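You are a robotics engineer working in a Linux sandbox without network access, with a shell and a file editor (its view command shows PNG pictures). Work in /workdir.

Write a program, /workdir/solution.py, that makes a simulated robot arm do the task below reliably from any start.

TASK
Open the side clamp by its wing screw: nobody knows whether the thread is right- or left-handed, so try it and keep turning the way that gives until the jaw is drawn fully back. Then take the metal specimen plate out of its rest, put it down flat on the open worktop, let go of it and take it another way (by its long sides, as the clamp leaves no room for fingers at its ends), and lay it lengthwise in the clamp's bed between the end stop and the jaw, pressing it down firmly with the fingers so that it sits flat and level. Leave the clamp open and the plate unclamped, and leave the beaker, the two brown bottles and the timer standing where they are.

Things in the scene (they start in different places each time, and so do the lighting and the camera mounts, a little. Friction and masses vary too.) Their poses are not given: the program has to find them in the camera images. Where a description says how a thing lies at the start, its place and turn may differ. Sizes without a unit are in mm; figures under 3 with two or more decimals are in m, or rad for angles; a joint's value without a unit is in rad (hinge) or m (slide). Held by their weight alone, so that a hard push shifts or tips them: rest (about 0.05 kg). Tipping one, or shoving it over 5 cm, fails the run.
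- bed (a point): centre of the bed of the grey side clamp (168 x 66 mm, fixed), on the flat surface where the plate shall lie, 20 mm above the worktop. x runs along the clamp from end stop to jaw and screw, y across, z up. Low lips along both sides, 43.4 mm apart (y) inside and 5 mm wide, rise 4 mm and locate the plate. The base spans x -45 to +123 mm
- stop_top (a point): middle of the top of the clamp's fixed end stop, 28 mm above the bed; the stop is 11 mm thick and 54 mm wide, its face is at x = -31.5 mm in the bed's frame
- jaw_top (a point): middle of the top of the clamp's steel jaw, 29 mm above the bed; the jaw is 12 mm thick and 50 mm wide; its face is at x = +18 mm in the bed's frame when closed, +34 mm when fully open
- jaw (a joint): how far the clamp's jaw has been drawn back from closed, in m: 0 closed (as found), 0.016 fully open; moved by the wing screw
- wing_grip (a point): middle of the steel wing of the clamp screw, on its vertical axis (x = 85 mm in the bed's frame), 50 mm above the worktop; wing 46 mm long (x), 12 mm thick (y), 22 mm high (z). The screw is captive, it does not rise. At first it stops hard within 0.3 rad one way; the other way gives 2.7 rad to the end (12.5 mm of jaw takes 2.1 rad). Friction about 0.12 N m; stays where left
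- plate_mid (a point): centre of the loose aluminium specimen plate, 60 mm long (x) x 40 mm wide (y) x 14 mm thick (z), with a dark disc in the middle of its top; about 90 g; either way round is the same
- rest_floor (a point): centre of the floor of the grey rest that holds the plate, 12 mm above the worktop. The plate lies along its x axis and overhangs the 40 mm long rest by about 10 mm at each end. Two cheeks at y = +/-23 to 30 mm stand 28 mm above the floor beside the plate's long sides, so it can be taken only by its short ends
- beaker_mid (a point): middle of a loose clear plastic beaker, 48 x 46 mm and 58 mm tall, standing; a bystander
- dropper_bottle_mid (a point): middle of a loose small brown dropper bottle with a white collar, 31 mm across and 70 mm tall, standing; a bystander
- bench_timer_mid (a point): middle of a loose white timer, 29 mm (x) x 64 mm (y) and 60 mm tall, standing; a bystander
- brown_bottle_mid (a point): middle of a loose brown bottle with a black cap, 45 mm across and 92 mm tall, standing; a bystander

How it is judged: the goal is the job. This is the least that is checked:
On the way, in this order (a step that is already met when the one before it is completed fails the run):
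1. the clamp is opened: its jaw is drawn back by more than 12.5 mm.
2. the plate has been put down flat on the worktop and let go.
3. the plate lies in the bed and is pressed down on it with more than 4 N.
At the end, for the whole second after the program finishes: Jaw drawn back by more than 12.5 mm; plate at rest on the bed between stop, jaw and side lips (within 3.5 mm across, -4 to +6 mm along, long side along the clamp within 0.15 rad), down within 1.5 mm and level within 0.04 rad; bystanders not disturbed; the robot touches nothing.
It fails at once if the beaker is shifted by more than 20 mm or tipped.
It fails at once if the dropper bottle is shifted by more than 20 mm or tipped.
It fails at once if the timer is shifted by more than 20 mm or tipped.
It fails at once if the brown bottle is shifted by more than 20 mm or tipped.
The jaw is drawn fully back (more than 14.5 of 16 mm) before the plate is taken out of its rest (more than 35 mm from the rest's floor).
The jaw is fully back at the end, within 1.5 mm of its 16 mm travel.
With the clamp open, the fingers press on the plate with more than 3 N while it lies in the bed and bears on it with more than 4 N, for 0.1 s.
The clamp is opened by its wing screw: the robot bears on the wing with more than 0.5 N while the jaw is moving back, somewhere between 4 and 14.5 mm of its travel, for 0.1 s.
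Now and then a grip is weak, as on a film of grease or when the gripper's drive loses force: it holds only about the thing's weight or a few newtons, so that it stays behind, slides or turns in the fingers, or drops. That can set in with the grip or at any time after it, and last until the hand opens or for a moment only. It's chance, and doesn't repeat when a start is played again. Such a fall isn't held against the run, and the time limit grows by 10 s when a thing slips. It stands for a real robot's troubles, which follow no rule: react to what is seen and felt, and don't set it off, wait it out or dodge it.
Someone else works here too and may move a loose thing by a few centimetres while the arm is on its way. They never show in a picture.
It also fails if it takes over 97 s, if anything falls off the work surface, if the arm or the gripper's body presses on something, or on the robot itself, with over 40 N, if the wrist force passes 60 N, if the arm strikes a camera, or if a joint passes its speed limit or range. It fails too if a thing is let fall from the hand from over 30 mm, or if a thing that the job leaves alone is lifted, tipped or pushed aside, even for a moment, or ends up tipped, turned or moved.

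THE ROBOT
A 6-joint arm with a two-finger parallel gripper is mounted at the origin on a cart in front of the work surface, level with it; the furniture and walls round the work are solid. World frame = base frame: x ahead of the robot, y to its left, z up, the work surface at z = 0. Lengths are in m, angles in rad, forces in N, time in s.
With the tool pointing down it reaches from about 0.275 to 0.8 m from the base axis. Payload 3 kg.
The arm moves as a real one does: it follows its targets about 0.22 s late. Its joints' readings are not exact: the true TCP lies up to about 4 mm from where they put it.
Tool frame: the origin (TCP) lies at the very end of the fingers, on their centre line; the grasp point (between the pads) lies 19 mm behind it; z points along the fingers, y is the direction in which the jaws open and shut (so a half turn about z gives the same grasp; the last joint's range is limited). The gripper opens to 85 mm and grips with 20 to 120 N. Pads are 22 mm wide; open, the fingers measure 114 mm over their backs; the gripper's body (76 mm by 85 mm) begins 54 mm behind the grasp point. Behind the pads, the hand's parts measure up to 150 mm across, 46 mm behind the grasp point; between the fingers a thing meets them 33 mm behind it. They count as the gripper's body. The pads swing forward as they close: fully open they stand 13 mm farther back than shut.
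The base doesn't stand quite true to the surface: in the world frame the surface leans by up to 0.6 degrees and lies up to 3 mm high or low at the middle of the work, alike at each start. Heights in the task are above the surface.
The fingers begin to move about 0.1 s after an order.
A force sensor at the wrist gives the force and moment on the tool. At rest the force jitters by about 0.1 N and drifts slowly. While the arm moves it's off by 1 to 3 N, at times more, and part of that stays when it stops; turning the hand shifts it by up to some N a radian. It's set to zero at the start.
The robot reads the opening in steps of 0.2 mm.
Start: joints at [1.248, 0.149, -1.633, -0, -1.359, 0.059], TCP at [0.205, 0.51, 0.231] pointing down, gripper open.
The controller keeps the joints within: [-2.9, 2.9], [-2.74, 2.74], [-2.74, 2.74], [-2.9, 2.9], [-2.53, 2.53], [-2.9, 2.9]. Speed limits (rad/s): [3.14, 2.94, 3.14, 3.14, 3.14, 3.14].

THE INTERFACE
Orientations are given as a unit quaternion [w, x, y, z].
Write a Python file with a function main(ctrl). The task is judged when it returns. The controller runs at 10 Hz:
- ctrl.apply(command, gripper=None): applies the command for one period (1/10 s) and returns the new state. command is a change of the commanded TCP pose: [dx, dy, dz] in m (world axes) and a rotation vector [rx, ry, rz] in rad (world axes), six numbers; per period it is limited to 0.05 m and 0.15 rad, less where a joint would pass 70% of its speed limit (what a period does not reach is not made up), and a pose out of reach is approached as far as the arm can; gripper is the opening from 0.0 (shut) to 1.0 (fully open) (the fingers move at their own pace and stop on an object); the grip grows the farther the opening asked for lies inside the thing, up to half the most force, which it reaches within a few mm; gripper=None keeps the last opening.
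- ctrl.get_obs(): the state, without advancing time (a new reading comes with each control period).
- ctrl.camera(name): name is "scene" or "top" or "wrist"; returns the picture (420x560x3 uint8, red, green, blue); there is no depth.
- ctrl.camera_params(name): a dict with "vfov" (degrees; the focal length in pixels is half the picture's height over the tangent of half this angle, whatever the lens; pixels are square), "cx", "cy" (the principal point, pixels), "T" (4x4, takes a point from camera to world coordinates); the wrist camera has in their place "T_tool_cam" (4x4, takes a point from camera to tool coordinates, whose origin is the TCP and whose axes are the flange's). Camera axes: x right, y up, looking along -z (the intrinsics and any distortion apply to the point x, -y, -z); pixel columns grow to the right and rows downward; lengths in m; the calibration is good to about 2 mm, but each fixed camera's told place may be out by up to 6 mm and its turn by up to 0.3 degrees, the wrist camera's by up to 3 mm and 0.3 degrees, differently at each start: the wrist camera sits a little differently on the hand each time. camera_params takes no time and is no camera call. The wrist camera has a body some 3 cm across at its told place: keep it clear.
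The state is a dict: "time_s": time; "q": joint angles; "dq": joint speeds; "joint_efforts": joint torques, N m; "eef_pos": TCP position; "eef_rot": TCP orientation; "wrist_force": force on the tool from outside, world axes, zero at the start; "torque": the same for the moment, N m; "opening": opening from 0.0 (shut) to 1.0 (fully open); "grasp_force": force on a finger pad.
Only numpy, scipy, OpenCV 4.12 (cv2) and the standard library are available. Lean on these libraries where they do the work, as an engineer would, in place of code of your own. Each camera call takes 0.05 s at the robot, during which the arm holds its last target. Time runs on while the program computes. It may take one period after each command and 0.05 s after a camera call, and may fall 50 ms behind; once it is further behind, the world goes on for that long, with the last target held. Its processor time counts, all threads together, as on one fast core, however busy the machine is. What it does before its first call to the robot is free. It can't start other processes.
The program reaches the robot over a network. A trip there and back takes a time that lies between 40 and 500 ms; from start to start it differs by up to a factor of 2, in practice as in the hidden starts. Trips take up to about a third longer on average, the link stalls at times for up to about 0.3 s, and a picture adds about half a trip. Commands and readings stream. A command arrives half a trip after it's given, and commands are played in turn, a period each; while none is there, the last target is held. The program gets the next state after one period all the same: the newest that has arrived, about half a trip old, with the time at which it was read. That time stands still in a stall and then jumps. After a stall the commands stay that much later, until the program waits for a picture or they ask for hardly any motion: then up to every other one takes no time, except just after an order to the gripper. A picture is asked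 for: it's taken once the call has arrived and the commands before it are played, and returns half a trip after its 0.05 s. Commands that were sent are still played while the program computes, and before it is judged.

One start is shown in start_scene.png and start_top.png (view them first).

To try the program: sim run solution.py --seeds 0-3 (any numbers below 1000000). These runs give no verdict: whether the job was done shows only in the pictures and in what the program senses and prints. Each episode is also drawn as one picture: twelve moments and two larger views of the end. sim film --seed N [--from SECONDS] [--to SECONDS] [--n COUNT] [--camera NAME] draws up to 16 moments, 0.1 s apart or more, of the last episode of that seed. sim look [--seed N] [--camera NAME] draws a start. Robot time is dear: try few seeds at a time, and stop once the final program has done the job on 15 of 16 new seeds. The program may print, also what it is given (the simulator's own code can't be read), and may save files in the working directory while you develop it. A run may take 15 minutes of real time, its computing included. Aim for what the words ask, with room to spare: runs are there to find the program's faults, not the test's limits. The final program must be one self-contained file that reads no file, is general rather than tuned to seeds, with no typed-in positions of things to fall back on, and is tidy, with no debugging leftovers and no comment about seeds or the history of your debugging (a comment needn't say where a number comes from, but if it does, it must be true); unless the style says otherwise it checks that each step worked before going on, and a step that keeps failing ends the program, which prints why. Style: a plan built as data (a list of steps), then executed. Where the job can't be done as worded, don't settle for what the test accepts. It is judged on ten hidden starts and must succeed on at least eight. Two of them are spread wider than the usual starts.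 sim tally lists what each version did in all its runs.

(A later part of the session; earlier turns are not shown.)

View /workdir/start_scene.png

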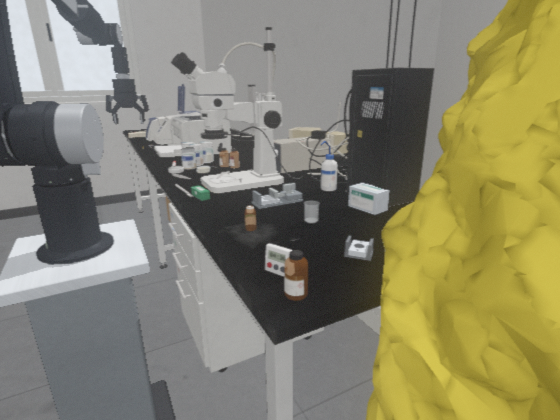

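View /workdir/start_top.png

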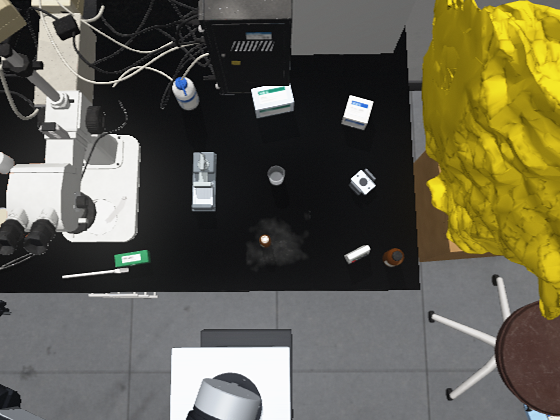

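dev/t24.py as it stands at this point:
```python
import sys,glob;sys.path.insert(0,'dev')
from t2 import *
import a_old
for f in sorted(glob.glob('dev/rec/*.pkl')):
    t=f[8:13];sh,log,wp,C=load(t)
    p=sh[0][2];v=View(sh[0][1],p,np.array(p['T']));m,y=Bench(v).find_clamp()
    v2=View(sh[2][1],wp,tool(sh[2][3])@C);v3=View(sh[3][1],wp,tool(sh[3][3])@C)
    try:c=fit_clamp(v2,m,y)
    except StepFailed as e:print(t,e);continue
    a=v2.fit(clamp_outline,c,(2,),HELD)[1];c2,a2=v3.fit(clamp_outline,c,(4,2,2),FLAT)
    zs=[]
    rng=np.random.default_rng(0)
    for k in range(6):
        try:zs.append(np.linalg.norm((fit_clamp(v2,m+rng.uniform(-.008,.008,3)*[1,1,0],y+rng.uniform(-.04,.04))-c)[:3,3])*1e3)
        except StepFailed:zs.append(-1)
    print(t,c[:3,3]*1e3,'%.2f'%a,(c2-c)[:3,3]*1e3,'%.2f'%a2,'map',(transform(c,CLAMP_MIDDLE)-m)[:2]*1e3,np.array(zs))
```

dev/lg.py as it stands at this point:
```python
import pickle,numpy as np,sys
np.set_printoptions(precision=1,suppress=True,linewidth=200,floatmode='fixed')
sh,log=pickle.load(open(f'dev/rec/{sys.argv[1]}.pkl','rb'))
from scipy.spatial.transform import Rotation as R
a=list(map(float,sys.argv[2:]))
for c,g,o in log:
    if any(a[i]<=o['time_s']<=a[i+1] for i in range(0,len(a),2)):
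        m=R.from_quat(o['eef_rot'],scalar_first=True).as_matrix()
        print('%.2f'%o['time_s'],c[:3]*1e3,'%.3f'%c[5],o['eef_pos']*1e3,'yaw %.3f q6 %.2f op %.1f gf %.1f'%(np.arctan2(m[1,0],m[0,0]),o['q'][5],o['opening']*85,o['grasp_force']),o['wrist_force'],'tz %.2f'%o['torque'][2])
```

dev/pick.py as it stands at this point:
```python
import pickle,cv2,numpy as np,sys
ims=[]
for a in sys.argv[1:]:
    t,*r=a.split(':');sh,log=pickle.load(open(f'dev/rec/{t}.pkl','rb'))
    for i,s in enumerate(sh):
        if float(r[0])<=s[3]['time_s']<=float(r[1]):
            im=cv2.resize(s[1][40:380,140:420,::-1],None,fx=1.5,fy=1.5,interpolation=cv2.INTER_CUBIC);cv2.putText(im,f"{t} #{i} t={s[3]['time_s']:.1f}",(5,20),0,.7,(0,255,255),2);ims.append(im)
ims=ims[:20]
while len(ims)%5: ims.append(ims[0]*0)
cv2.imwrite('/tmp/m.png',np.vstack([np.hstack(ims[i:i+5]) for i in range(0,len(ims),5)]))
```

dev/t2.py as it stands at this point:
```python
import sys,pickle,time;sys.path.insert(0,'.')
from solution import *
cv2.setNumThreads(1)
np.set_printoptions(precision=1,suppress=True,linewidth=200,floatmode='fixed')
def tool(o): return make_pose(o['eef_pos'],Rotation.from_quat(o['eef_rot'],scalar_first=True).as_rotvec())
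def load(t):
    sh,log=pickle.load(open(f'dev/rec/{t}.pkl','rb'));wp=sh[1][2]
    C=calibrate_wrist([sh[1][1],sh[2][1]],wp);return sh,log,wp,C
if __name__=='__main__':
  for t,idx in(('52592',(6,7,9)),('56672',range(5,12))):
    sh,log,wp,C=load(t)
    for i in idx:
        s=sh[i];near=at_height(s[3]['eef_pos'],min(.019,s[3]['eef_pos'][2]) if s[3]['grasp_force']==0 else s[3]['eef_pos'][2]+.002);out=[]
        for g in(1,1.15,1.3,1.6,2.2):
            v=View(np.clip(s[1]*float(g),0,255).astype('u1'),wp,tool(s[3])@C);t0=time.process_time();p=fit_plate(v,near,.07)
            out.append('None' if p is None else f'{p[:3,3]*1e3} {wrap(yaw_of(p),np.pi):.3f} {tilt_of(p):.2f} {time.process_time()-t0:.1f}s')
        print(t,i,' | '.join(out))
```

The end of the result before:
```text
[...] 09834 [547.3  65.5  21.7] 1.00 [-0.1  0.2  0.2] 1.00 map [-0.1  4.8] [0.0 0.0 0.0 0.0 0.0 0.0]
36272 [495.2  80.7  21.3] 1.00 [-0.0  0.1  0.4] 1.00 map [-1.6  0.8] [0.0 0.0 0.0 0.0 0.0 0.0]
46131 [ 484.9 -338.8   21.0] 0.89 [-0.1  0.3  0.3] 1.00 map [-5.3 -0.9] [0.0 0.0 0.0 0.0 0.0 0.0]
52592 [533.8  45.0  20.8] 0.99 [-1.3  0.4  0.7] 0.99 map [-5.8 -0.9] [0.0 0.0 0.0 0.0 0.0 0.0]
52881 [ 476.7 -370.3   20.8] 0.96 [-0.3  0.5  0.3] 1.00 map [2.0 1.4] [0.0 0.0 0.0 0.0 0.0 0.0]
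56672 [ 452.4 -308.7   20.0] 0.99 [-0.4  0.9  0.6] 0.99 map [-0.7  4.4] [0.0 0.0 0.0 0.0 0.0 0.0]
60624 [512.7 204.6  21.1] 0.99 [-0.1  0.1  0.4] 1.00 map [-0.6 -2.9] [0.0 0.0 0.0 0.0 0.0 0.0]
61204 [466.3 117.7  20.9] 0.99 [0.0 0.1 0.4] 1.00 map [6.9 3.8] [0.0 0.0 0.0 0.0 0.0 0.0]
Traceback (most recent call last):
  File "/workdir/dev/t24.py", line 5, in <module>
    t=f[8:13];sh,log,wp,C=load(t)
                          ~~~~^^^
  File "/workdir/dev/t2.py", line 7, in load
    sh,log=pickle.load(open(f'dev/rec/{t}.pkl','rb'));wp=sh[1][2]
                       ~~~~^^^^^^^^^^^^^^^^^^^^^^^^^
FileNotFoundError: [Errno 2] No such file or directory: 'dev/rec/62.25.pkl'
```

```bash
cd /workdir && rm dev/rec/62.25*.pkl; ls dev/rec; python3 dev/t24.py | tail -5; python3 dev/lg.py 60624 11.5 18.3 | awk 'NR%2==0'; python3 dev/lg.py 60624 46.5 49.6; python3 dev/pick.py 60624:18:60; sim run dev/x.py --seeds 300 2>&1 | tail -32
```

View /tmp/m.png

```text
02887.pkl
08100.pkl
09834.pkl
36272.pkl
46131.pkl
52592.pkl
52881.pkl
56672.pkl
60624.pkl
61204.pkl
66792.pkl
68777.pkl
81768.pkl
94870.pkl
97579.pkl
66792 [582.9 -36.4  21.6] 1.00 [-0.1  0.2  0.2] 1.00 map [7.2 4.5] [0.0 0.0 0.0 0.0 0.0 0.0]
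68777 [ 503.6 -265.7   21.1] 1.00 [0.4 0.9 0.2] 1.00 map [-4.5  1.9] [0.0 0.0 0.0 0.0 0.0 0.0]
81768 [581.9  77.0  21.5] 0.99 [-0.1  0.2  0.3] 1.00 map [2.4 6.0] [0.0 0.0 0.0 0.0 0.0 0.0]
94870 [437.8 124.9  21.0] 1.00 [-0.1  0.2  0.4] 1.00 map [-0.5  4.7] [0.0 0.0 0.0 0.0 0.0 0.0]
97579 [ 571.3 -259.4   21.6] 1.00 [0.1 0.3 0.0] 1.00 map [ 4.1 -5.8] [0.0 0.0 0.0 0.0 0.0 0.0]
11.63 [0.0 0.0 0.0] 0.000 [597.8 215.4  46.5] yaw 0.109 q6 0.13 op 33.9 gf 0.0 [-0.1  0.2  0.2] tz -0.01
11.83 [0.0 0.0 0.0] 0.000 [597.8 215.4  46.1] yaw 0.109 q6 0.13 op 33.9 gf 0.0 [0.1 0.5 0.0] tz 0.01
12.04 [0.0 0.0 0.0] 0.000 [597.7 215.4  45.9] yaw 0.109 q6 0.13 op 24.5 gf 0.0 [-0.2  0.0 -0.1] tz 0.00
12.23 [0.0 0.0 0.1] 0.026 [597.7 216.3  46.2] yaw 0.108 q6 0.13 op 12.0 gf 57.3 [-3.8  5.4 23.1] tz 0.21
12.44 [0.0 0.0 0.1] 0.037 [597.6 216.4  46.1] yaw 0.116 q6 0.12 op 12.0 gf 57.3 [-4.4  5.0 23.4] tz 0.05
12.64 [-0.0  0.0  0.1] 0.022 [597.6 216.4  46.1] yaw 0.174 q6 0.06 op 12.0 gf 56.1 [-5.3  5.2 23.3] tz 0.03
12.83 [-0.0  0.0  0.1] 0.024 [597.6 216.4  46.1] yaw 0.223 q6 0.01 op 12.0 gf 55.3 [-5.9  6.0 24.5] tz 0.04
13.03 [-0.0  0.0  0.1] 0.025 [597.6 216.4  46.2] yaw 0.274 q6 -0.04 op 12.0 gf 54.5 [-7.0  6.7 24.2] tz 0.11
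13.24 [-0.0  0.0  0.1] 0.030 [597.5 216.4  46.1] yaw 0.330 q6 -0.10 op 12.0 gf 53.4 [-8.0  7.2 24.5] tz 0.13
13.44 [-0.0  0.0  0.1] 0.025 [597.5 216.4  46.1] yaw 0.383 q6 -0.15 op 12.0 gf 52.2 [-8.2  7.8 24.9] tz 0.15
13.63 [-0.0  0.0  0.1] 0.024 [597.5 216.5  46.2] yaw 0.434 q6 -0.20 op 11.8 gf 51.0 [-10.1   7.4  25.8] tz 0.19
13.83 [-0.0  0.0  0.1] 0.000 [597.5 216.5  46.1] yaw 0.486 q6 -0.25 op 11.8 gf 49.8 [-9.8  7.5 26.0] tz 0.23
14.03 [-0.0  0.0  0.1] 0.000 [597.5 216.5  46.1] yaw 0.515 q6 -0.28 op 11.8 gf 49.2 [-9.7  7.8 26.7] tz 0.24
14.23 [-0.0  0.0  0.1] 0.053 [597.5 216.5  46.1] yaw 0.522 q6 -0.29 op 11.8 gf 48.9 [-9.3  8.2 24.9] tz 0.21
14.43 [-0.0  0.0  0.1] 0.079 [597.5 216.5  46.1] yaw 0.554 q6 -0.32 op 11.8 gf 48.0 [-9.1  8.3 25.3] tz 0.21
14.62 [-0.0  0.0  0.1] 0.079 [597.5 216.5  46.1] yaw 0.657 q6 -0.42 op 11.8 gf 45.0 [-9.3  9.3 24.2] tz 0.20
14.84 [-0.0  0.0  0.1] 0.079 [597.5 216.5  46.1] yaw 0.819 q6 -0.58 op 11.5 gf 40.0 [-8.5 11.1 24.4] tz 0.20
15.04 [-0.0  0.0  0.1] 0.079 [597.5 216.6  46.1] yaw 0.978 q6 -0.74 op 11.5 gf 34.4 [-7.6 12.0 17.4] tz 0.21
15.23 [-0.0  0.1  0.1] 0.079 [597.5 216.6  46.1] yaw 1.133 q6 -0.89 op 11.5 gf 29.9 [-8.9 14.2 16.5] tz 0.24
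15.44 [-0.0  0.1  0.1] 0.079 [597.3 216.6  46.0] yaw 1.301 q6 -1.06 op 11.3 gf 27.3 [-9.9 12.8 16.9] tz 0.27
15.64 [-0.0  0.0  0.1] 0.079 [597.2 216.6  46.0] yaw 1.462 q6 -1.22 op 11.3 gf 27.7 [-8.5 11.9 13.4] tz 0.22
15.83 [-0.0  0.0  0.0] 0.079 [597.1 216.6  45.9] yaw 1.617 q6 -1.37 op 11.3 gf 32.4 [-8.5 12.3 12.0] tz 0.21
16.03 [-0.0  0.0  0.0] 0.079 [597.0 216.6  46.0] yaw 1.778 q6 -1.53 op 11.3 gf 39.4 [-6.9 12.3 10.7] tz 0.20
16.23 [0.0 0.0 0.0] 0.079 [596.9 216.5  45.9] yaw 1.939 q6 -1.69 op 11.3 gf 46.7 [-5.4 11.5 10.9] tz 0.19
16.44 [0.0 0.0 0.0] 0.079 [596.8 216.5  45.9] yaw 2.106 q6 -1.86 op 11.3 gf 53.8 [-5.5  9.9  9.8] tz 0.16
16.63 [-0.0  0.0  0.0] 0.079 [596.7 216.4  45.9] yaw 2.259 q6 -2.01 op 11.3 gf 60.0 [-5.9  8.7 10.3] tz 0.12
16.84 [0.0 0.0 0.0] 0.079 [596.6 216.3  45.9] yaw 2.424 q6 -2.18 op 11.5 gf 65.7 [-4.8  6.2 12.9] tz 0.07
17.03 [0.0 0.0 0.0] 0.000 [596.6 216.3  45.9] yaw 2.576 q6 -2.33 op 11.5 gf 69.6 [-3.1  5.2 11.3] tz 0.00
17.23 [0.0 0.0 0.0] 0.026 [596.6 216.3  45.9] yaw 2.688 q6 -2.45 op 11.5 gf 72.1 [-2.2  3.9 12.7] tz 0.01
17.43 [0.0 0.0 0.1] 0.024 [596.6 216.2  45.9] yaw 2.727 q6 -2.48 op 11.5 gf 72.6 [-3.3  3.1 13.1] tz 0.02
17.62 [0.0 0.0 0.1] 0.024 [596.5 216.2  45.9] yaw 2.780 q6 -2.54 op 11.5 gf 72.9 [-0.0  3.4 11.9] tz -0.08
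17.84 [0.0 0.0 0.1] 0.027 [596.5 216.2  45.9] yaw 2.830 q6 -2.59 op 11.5 gf 73.6 [-1.2  4.1 12.8] tz -0.32
18.04 [0.0 0.0 0.0] 0.000 [596.6 216.2  45.9] yaw 2.878 q6 -2.64 op 11.5 gf 77.5 [-0.3  5.7 12.7] tz -1.11
18.23 [0.0 0.0 0.0] 0.000 [596.6 216.1  45.8] yaw 2.923 q6 -2.68 op 18.5 gf 0.0 [-1.7 -0.2 -0.4] tz 0.02
46.52 [ 0.0  0.0 -0.6] 0.000 [513.7 205.1  35.7] yaw 0.119 q6 0.17 op 39.3 gf 19.6 [ 0.0 -0.1 -1.0] tz 0.00
46.61 [ 0.0  0.0 -0.6] 0.000 [513.7 205.1  35.6] yaw 0.119 q6 0.17 op 39.3 gf 19.6 [-0.1 -0.1 -0.9] tz -0.01
46.73 [ 0.0  0.0 -0.1] 0.000 [513.7 205.1  35.5] yaw 0.119 q6 0.17 op 39.3 gf 19.6 [ 0.1 -0.3 -1.0] tz -0.00
46.83 [ 0.0  0.0 -0.1] 0.000 [513.7 205.1  35.1] yaw 0.119 q6 0.17 op 39.3 gf 19.6 [ 0.2 -0.1 -1.0] tz 0.00
46.92 [ 0.0  0.0 -0.4] 0.000 [513.7 205.1  34.7] yaw 0.119 q6 0.17 op 39.3 gf 19.6 [-0.1  0.1 -1.0] tz 0.00
47.02 [ 0.0  0.0 -0.4] 0.000 [513.6 205.1  34.4] yaw 0.119 q6 0.17 op 39.3 gf 19.6 [-0.2 -0.0 -1.0] tz -0.01
47.12 [ 0.0  0.0 -0.3] 0.000 [513.7 205.1  34.2] yaw 0.119 q6 0.17 op 39.3 gf 19.6 [-0.1  0.1 -0.8] tz -0.01
47.23 [ 0.0  0.0 -0.2] 0.000 [513.7 205.1  33.9] yaw 0.119 q6 0.17 op 39.3 gf 19.6 [-0.3  0.0 -0.8] tz 0.01
47.32 [ 0.0  0.0 -0.3] 0.000 [513.7 205.1  33.6] yaw 0.119 q6 0.17 op 39.3 gf 19.6 [-0.3  0.3 -0.7] tz -0.01
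47.42 [ 0.0  0.0 -0.3] 0.000 [513.6 205.1  33.2] yaw 0.119 q6 0.17 op 39.3 gf 19.6 [-0.2  0.2 -0.7] tz -0.00
47.52 [ 0.0  0.0 -0.4] 0.000 [513.7 205.1  33.0] yaw 0.119 q6 0.17 op 39.3 gf 19.6 [-0.2  0.1 -0.8] tz 0.00
47.61 [ 0.0  0.0 -0.2] 0.000 [513.7 205.1  32.8] yaw 0.119 q6 0.17 op 39.3 gf 19.6 [-0.1  0.1 -1.0] tz 0.01
47.72 [ 0.0  0.0 -0.3] 0.000 [513.7 205.1  32.4] yaw 0.119 q6 0.17 op 39.3 gf 19.6 [-0.2  0.3 -1.1] tz -0.00
47.83 [ 0.0  0.0 -0.3] 0.000 [513.7 205.1  32.1] yaw 0.119 q6 0.17 op 39.3 gf 19.6 [-0.1 -0.0 -1.0] tz 0.00
47.92 [ 0.0  0.0 -0.3] 0.000 [513.7 205.1  31.8] yaw 0.119 q6 0.17 op 39.3 gf 19.6 [-0.1  0.3 -0.9] tz -0.00
48.02 [ 0.0  0.0 -0.3] 0.000 [513.7 205.1  31.5] yaw 0.119 q6 0.17 op 39.3 gf 19.6 [-0.5  0.7 -0.9] tz 0.00
48.12 [ 0.0  0.0 -0.3] 0.000 [513.9 204.5  31.2] yaw 0.118 q6 0.17 op 39.3 gf 19.6 [-0.0  0.1 -0.8] tz -0.00
48.22 [ 0.0  0.0 -0.3] 0.000 [514.0 204.4  30.9] yaw 0.118 q6 0.17 op 39.3 gf 19.6 [ 0.0  0.2 -1.0] tz 0.01
48.33 [ 0.0  0.0 -0.3] 0.000 [514.0 204.4  30.6] yaw 0.118 q6 0.17 op 39.3 gf 19.6 [ 0.1  0.3 -0.9] tz 0.01
48.42 [ 0.0  0.0 -0.3] 0.000 [514.0 204.4  30.3] yaw 0.118 q6 0.17 op 39.3 gf 19.6 [ 0.2  0.5 -0.9] tz 0.00
48.52 [ 0.0  0.0 -0.3] 0.000 [514.0 204.4  30.0] yaw 0.118 q6 0.17 op 39.3 gf 19.6 [-0.0  0.4 -1.0] tz 0.00
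48.62 [ 0.0  0.0 -0.3] 0.000 [514.0 204.4  29.8] yaw 0.118 q6 0.17 op 39.3 gf 19.7 [-0.0  0.3 -0.3] tz -0.01
48.72 [ 0.0  0.0 -0.3] 0.000 [514.0 204.4  29.6] yaw 0.118 q6 0.17 op 39.3 gf 19.9 [-0.4  0.5  1.4] tz 0.00
48.83 [ 0.0  0.0 -0.2] 0.000 [514.1 204.4  29.4] yaw 0.118 q6 0.17 op 39.3 gf 20.0 [-0.4  0.2  3.2] tz -0.01
48.92 [0.0 0.0 1.7] 0.000 [514.1 204.6  29.2] yaw 0.118 q6 0.17 op 39.3 gf 20.3 [-0.4 -0.9  5.2] tz 0.03
49.02 [0.0 0.0 0.0] 0.000 [514.2 204.6  29.1] yaw 0.118 q6 0.17 op 39.3 gf 20.5 [-0.6 -0.7  7.3] tz 0.01
49.12 [0.0 0.0 0.0] 0.000 [514.2 204.6  29.0] yaw 0.118 q6 0.17 op 39.3 gf 20.5 [-0.6 -0.7  7.5] tz 0.02
49.23 [0.0 0.0 0.0] 0.000 [514.2 204.6  29.0] yaw 0.118 q6 0.17 op 46.2 gf 0.0 [0.1 0.4 0.5] tz 0.00
49.32 [0.0 0.0 0.0] 0.000 [514.1 204.6  28.9] yaw 0.118 q6 0.17 op 54.0 gf 0.0 [0.2 0.4 0.1] tz -0.01
49.42 [0.0 0.0 3.0] 0.000 [514.2 204.6  29.0] yaw 0.118 q6 0.17 op 54.0 gf 0.0 [ 0.1  0.3 -0.1] tz -0.00
49.52 [0.0 0.0 5.9] 0.000 [514.1 204.6  28.9] yaw 0.118 q6 0.17 op 54.0 gf 0.0 [0.0 0.2 0.1] tz -0.01
seed 300: ran (58.49 s, 0.42 s of it while the program computed)
  peaks (forces smoothed over 0.04 s; joint_speed as a share of its limit): {'wrist_N': 22.17, 'joint_speed': 0.33}
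  printed:
      0.0 s  survey: done
      3.6 s  swing in: done
      4.7 s  locate clamp: done
      6.1 s  refine clamp: done
     10.5 s  feel bed: done
     12.9 s  grip wing: done
     14.7 s  find thread: done
     18.5 s  turn to end: done
    jaw drawn back 16.7 mm
     20.7 s  check jaw: done
     23.4 s  find plate: done
     27.3 s  take by ends: done
     35.0 s  put on worktop: done
     40.1 s  take by sides: done
     51.1 s  lay in bed: done
    pressed with 22 N, top -0.1 mm from its seated height
     56.1 s  press: done
    plate in the bed's frame (mm): [1.2 0.1 0.7]
     57.1 s  inspect: done
    job done
    tag 02887
seed 300 drawn, picture: /workdir/pics/film_47_300.png
1 run
```

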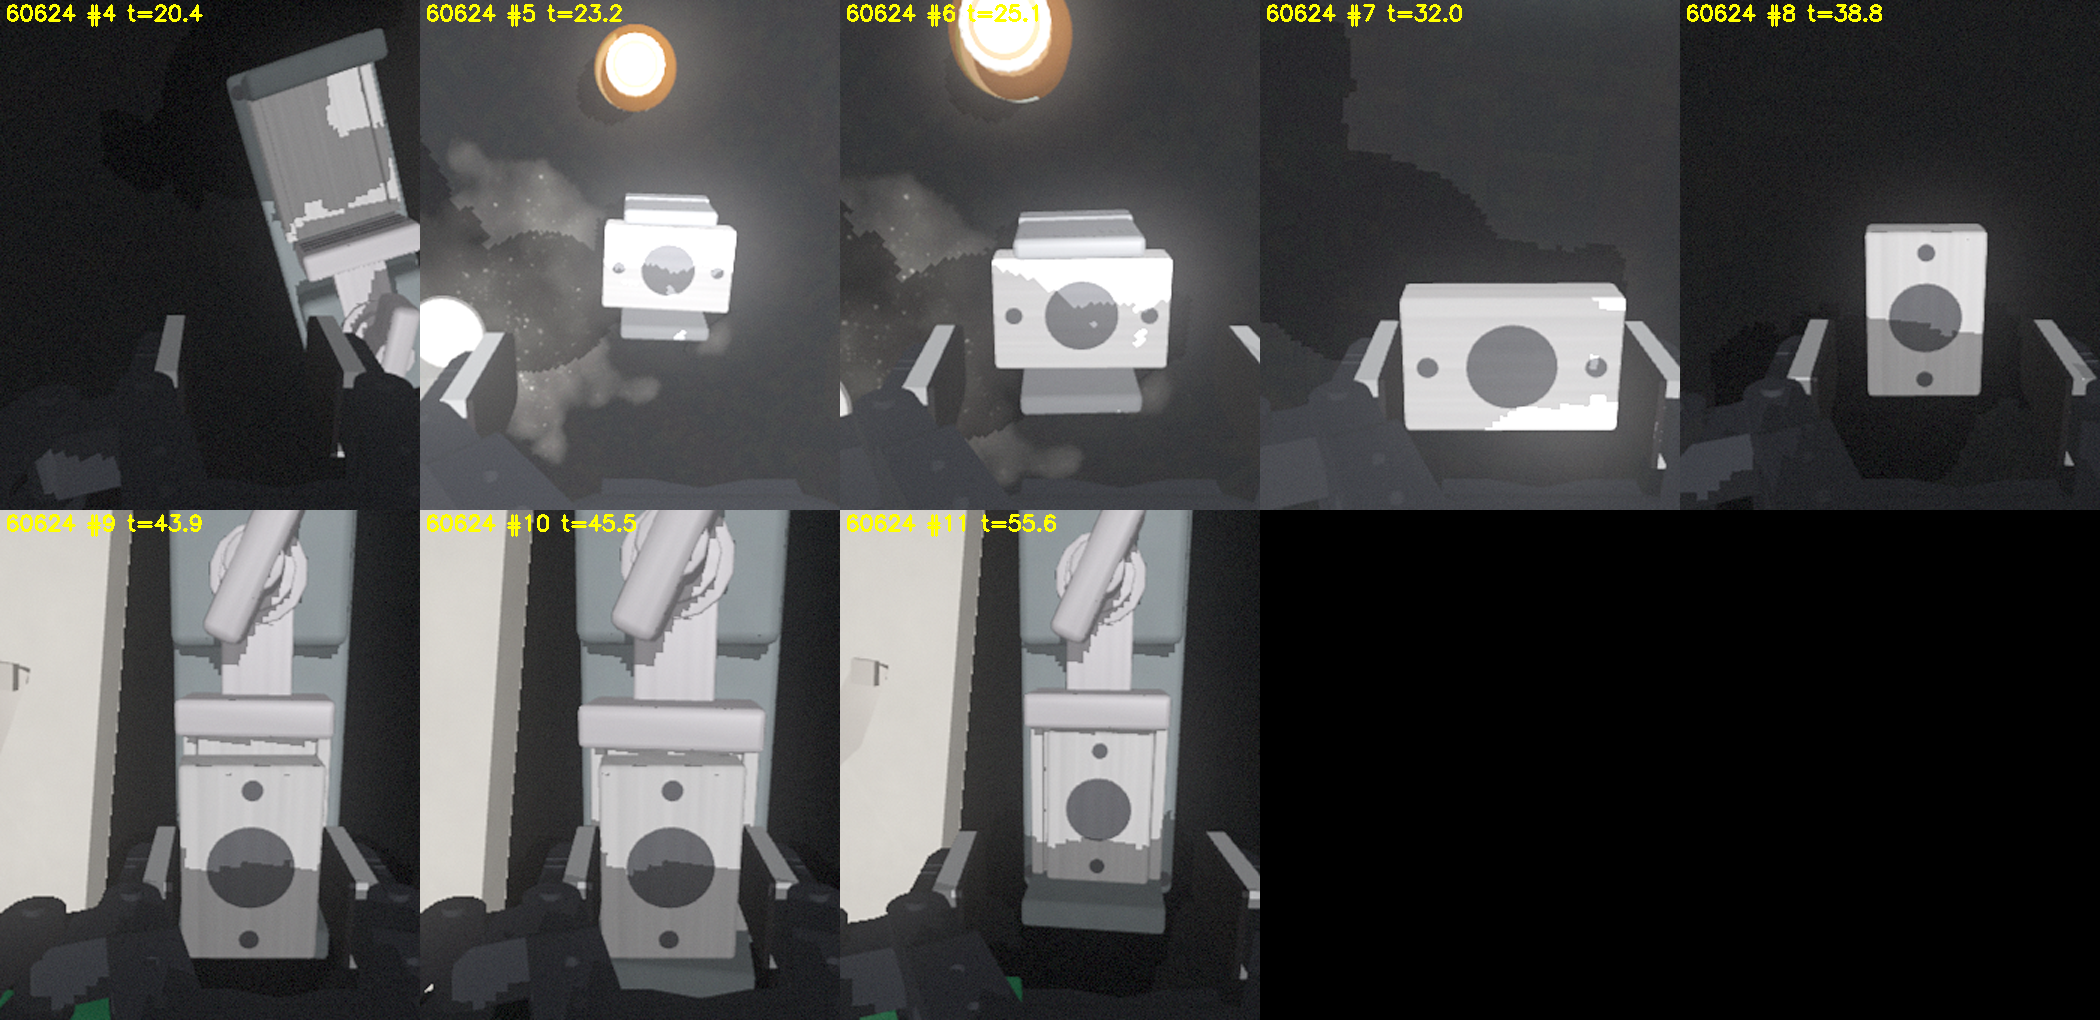

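```bash
cd /workdir && cat > dev/t25.py <<'E'
import sys;sys.path.insert(0,'dev')
from t2 import *
np.set_printoptions(precision=2)
sh,log=pickle.load(open(f'dev/rec/{sys.argv[1]}.pkl','rb'))
a,b=map(float,sys.argv[2:4])
L=[o for c,g,o in log if a<=o['time_s']<=b];f0,t0=L[0]['wrist_force'],L[0]['torque']
for o in L[::3]:
    up=-tool(o)[:3,2];F=o['wrist_force']-f0;T=o['torque']-t0
    print('%.1f'%o['time_s'],up,F,T,'axis %.2f'%(T@up),[ '%.2f'%(T+np.cross(d*up,F))[2] for d in(.1,.15,.2,.25)])
E
python3 dev/t25.py 60624 11.8 18.1; python3 dev/t25.py 60624 51.5 54;python3 dev/t25.py 02887 12.6 18.5
```

```text
11.8 [-0.04 -0.16  0.99] [0.00 0.00 0.00] [0.00 0.00 0.00] axis 0.00 ['0.00', '0.00', '0.00', '0.00']
12.1 [-0.04 -0.16  0.99] [-3.73 11.07 15.94] [1.59 0.35 0.17] axis 0.05 ['0.07', '0.02', '-0.03', '-0.08']
12.4 [-0.04 -0.16  0.99] [-4.44  4.59 23.37] [0.82 0.57 0.04] axis -0.09 ['-0.05', '-0.09', '-0.14', '-0.18']
12.7 [-0.04 -0.16  0.99] [-5.05  5.47 23.67] [1.08 0.96 0.03] axis -0.16 ['-0.07', '-0.12', '-0.17', '-0.22']
13.0 [-0.04 -0.16  0.99] [-7.03  6.29 24.18] [1.24 1.27 0.10] axis -0.15 ['-0.04', '-0.11', '-0.17', '-0.24']
13.3 [-0.04 -0.16  0.99] [-8.83  6.52 25.21] [1.39 1.59 0.15] axis -0.16 ['-0.02', '-0.10', '-0.18', '-0.27']
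13.6 [-0.04 -0.16  0.99] [-10.21   6.95  25.82] [1.48 1.89 0.18] axis -0.18 ['-0.01', '-0.11', '-0.20', '-0.29']
13.9 [-0.04 -0.16  0.99] [-9.48  7.57 26.52] [1.60 2.00 0.20] axis -0.18 ['0.02', '-0.07', '-0.16', '-0.25']
14.2 [-0.04 -0.16  0.99] [-9.41  7.70 24.90] [1.56 1.89 0.20] axis -0.16 ['0.02', '-0.07', '-0.16', '-0.25']
14.5 [-0.04 -0.16  0.99] [-8.67  8.11 24.02] [1.65 1.76 0.18] axis -0.17 ['0.01', '-0.07', '-0.16', '-0.24']
14.8 [-0.04 -0.16  0.99] [-8.55 10.66 24.38] [2.26 1.51 0.19] axis -0.14 ['0.01', '-0.07', '-0.16', '-0.25']
15.1 [-0.04 -0.16  0.99] [-8.59 12.36 17.97] [2.62 1.40 0.20] axis -0.12 ['0.02', '-0.07', '-0.16', '-0.26']
15.4 [-0.04 -0.16  0.99] [-10.00  12.30  16.92] [2.76 1.90 0.25] axis -0.16 ['0.05', '-0.06', '-0.16', '-0.26']
15.7 [-0.04 -0.16  0.99] [-6.10 11.41 11.75] [2.55 1.67 0.16] axis -0.21 ['0.01', '-0.06', '-0.13', '-0.20']
16.0 [-0.04 -0.16  0.99] [-6.99 11.87 10.67] [2.39 2.15 0.18] axis -0.25 ['0.03', '-0.05', '-0.13', '-0.20']
16.3 [-0.04 -0.16  0.99] [-3.92 10.43  8.53] [2.03 1.98 0.11] axis -0.28 ['0.01', '-0.04', '-0.09', '-0.14']
16.6 [-0.04 -0.16  0.99] [-6.01  8.27 10.31] [1.39 2.43 0.11] axis -0.33 ['-0.02', '-0.08', '-0.14', '-0.21']
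16.9 [-0.04 -0.16  0.99] [-1.74  6.12  9.64] [ 0.71  1.89 -0.01] axis -0.34 ['-0.06', '-0.09', '-0.11', '-0.14']
17.2 [-0.04 -0.16  0.99] [-2.27  3.46 12.65] [ 0.14  2.10 -0.01] axis -0.34 ['-0.05', '-0.08', '-0.10', '-0.13']
17.5 [-0.04 -0.16  0.99] [-4.07  2.42 15.81] [0.02 2.33 0.01] axis -0.36 ['-0.06', '-0.10', '-0.13', '-0.17']
17.8 [-0.04 -0.16  0.99] [-1.31  3.63 12.83] [ 0.07  1.83 -0.33] axis -0.62 ['-0.36', '-0.38', '-0.40', '-0.41']
51.5 [-0.03 -0.12  0.99] [0.00 0.00 0.00] [0.00 0.00 0.00] axis 0.00 ['0.00', '0.00', '0.00', '0.00']
51.8 [-0.03 -0.13  0.99] [ 0.23 -0.20  0.04] [ 0.00 -0.01  0.00] axis 0.00 ['0.01', '0.01', '0.01', '0.01']
52.1 [-0.03 -0.13  0.99] [ 0.26 -0.15  0.25] [-0.01 -0.02 -0.01] axis -0.00 ['-0.00', '-0.00', '0.00', '0.00']
52.4 [-0.03 -0.13  0.99] [ 0.14 -0.12  0.12] [-0.00 -0.02 -0.01] axis -0.00 ['-0.00', '-0.00', '-0.00', '-0.00']
52.7 [-0.03 -0.13  0.99] [ 0.12 -0.07  0.26] [-0.00 -0.02  0.01] axis 0.01 ['0.01', '0.01', '0.01', '0.01']
53.0 [-0.03 -0.13  0.99] [0.05 0.09 0.16] [-0.01 -0.01  0.00] axis 0.00 ['0.00', '0.00', '0.00', '0.00']
53.3 [-0.03 -0.13  0.99] [-0.09 -0.37  1.20] [0.01 0.00 0.00] axis 0.00 ['0.00', '0.00', '0.00', '0.00']
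53.6 [-0.03 -0.13  0.99] [-1.85 -0.92  9.62] [-0.03  0.29  0.03] axis -0.01 ['0.01', '-0.00', '-0.01', '-0.02']
53.9 [-0.03 -0.13  0.99] [-2.42 -1.41 14.83] [-0.02  0.45  0.04] axis -0.01 ['0.02', '0.00', '-0.01', '-0.02']
12.6 [-0.00  0.00  1.00] [0.00 0.00 0.00] [0.00 0.00 0.00] axis 0.00 ['0.00', '0.00', '0.00', '0.00']
12.9 [-0.00  0.00  1.00] [ -4.39 -10.66   1.84] [-1.93  0.75 -0.05] axis -0.05 ['-0.05', '-0.05', '-0.05', '-0.05']
13.2 [-0.00  0.00  1.00] [-2.67 -5.06  5.66] [-0.92  0.57  0.11] axis 0.11 ['0.11', '0.11', '0.11', '0.11']
13.5 [-0.00  0.00  1.00] [-3.36 -4.85  5.39] [-0.87  0.53  0.15] axis 0.15 ['0.15', '0.15', '0.15', '0.15']
13.8 [-0.00  0.00  1.00] [-2.20 -4.46  5.53] [-0.84  0.50  0.13] axis 0.13 ['0.13', '0.13', '0.13', '0.13']
14.1 [-0.00  0.00  1.00] [-2.69 -3.95  6.10] [-0.79  0.44  0.12] axis 0.12 ['0.12', '0.12', '0.12', '0.12']
14.4 [-0.00  0.00  1.00] [-2.20 -4.06  5.26] [-0.76  0.39  0.12] axis 0.13 ['0.12', '0.12', '0.13', '0.13']
14.7 [-0.00  0.00  1.00] [-2.16 -3.80  5.22] [-0.75  0.35  0.12] axis 0.13 ['0.12', '0.13', '0.13', '0.13']
15.0 [-0.00  0.00  1.00] [-2.08 -4.13  5.12] [-0.71  0.32  0.10] axis 0.10 ['0.10', '0.10', '0.10', '0.10']
15.3 [-0.00  0.00  1.00] [-1.31 -3.74  4.96] [-0.69  0.24  0.11] axis 0.11 ['0.11', '0.11', '0.11', '0.11']
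15.6 [-0.00  0.00  1.00] [-1.25 -4.36  5.16] [-0.67  0.06  0.12] axis 0.12 ['0.12', '0.12', '0.12', '0.12']
15.9 [-0.00  0.00  1.00] [-1.39 -3.66  5.25] [-0.66 -0.12  0.10] axis 0.10 ['0.10', '0.10', '0.10', '0.10']
16.2 [-0.00  0.00  1.00] [ 1.03 -3.26  4.21] [-0.74 -0.29  0.10] axis 0.10 ['0.10', '0.10', '0.10', '0.10']
16.5 [-0.00  0.00  1.00] [ 0.24 -3.74  5.84] [-0.59  0.01  0.10] axis 0.10 ['0.10', '0.10', '0.10', '0.10']
16.8 [-0.00  0.00  1.00] [ 0.44 -3.69  5.00] [-0.72 -0.13  0.10] axis 0.10 ['0.10', '0.10', '0.10', '0.10']
17.1 [-0.00  0.00  1.00] [ 1.14 -5.22  4.33] [-0.88 -0.22  0.08] axis 0.08 ['0.08', '0.08', '0.08', '0.08']
17.4 [-0.00  0.00  1.00] [ 1.28 -5.46  3.52] [-0.99 -0.28  0.10] axis 0.10 ['0.10', '0.10', '0.10', '0.10']
17.7 [-0.00  0.00  1.00] [ 0.80 -5.01  3.67] [-1.16 -0.31  0.11] axis 0.11 ['0.11', '0.11', '0.11', '0.11']
18.0 [-0.00  0.00  1.00] [ 1.43 -6.02  3.62] [-1.23 -0.32  0.10] axis 0.10 ['0.10', '0.10', '0.10', '0.10']
18.3 [-0.00  0.00  1.00] [ 1.07 -6.50  3.47] [-1.33 -0.31  0.08] axis 0.08 ['0.08', '0.08', '0.08', '0.08']
```

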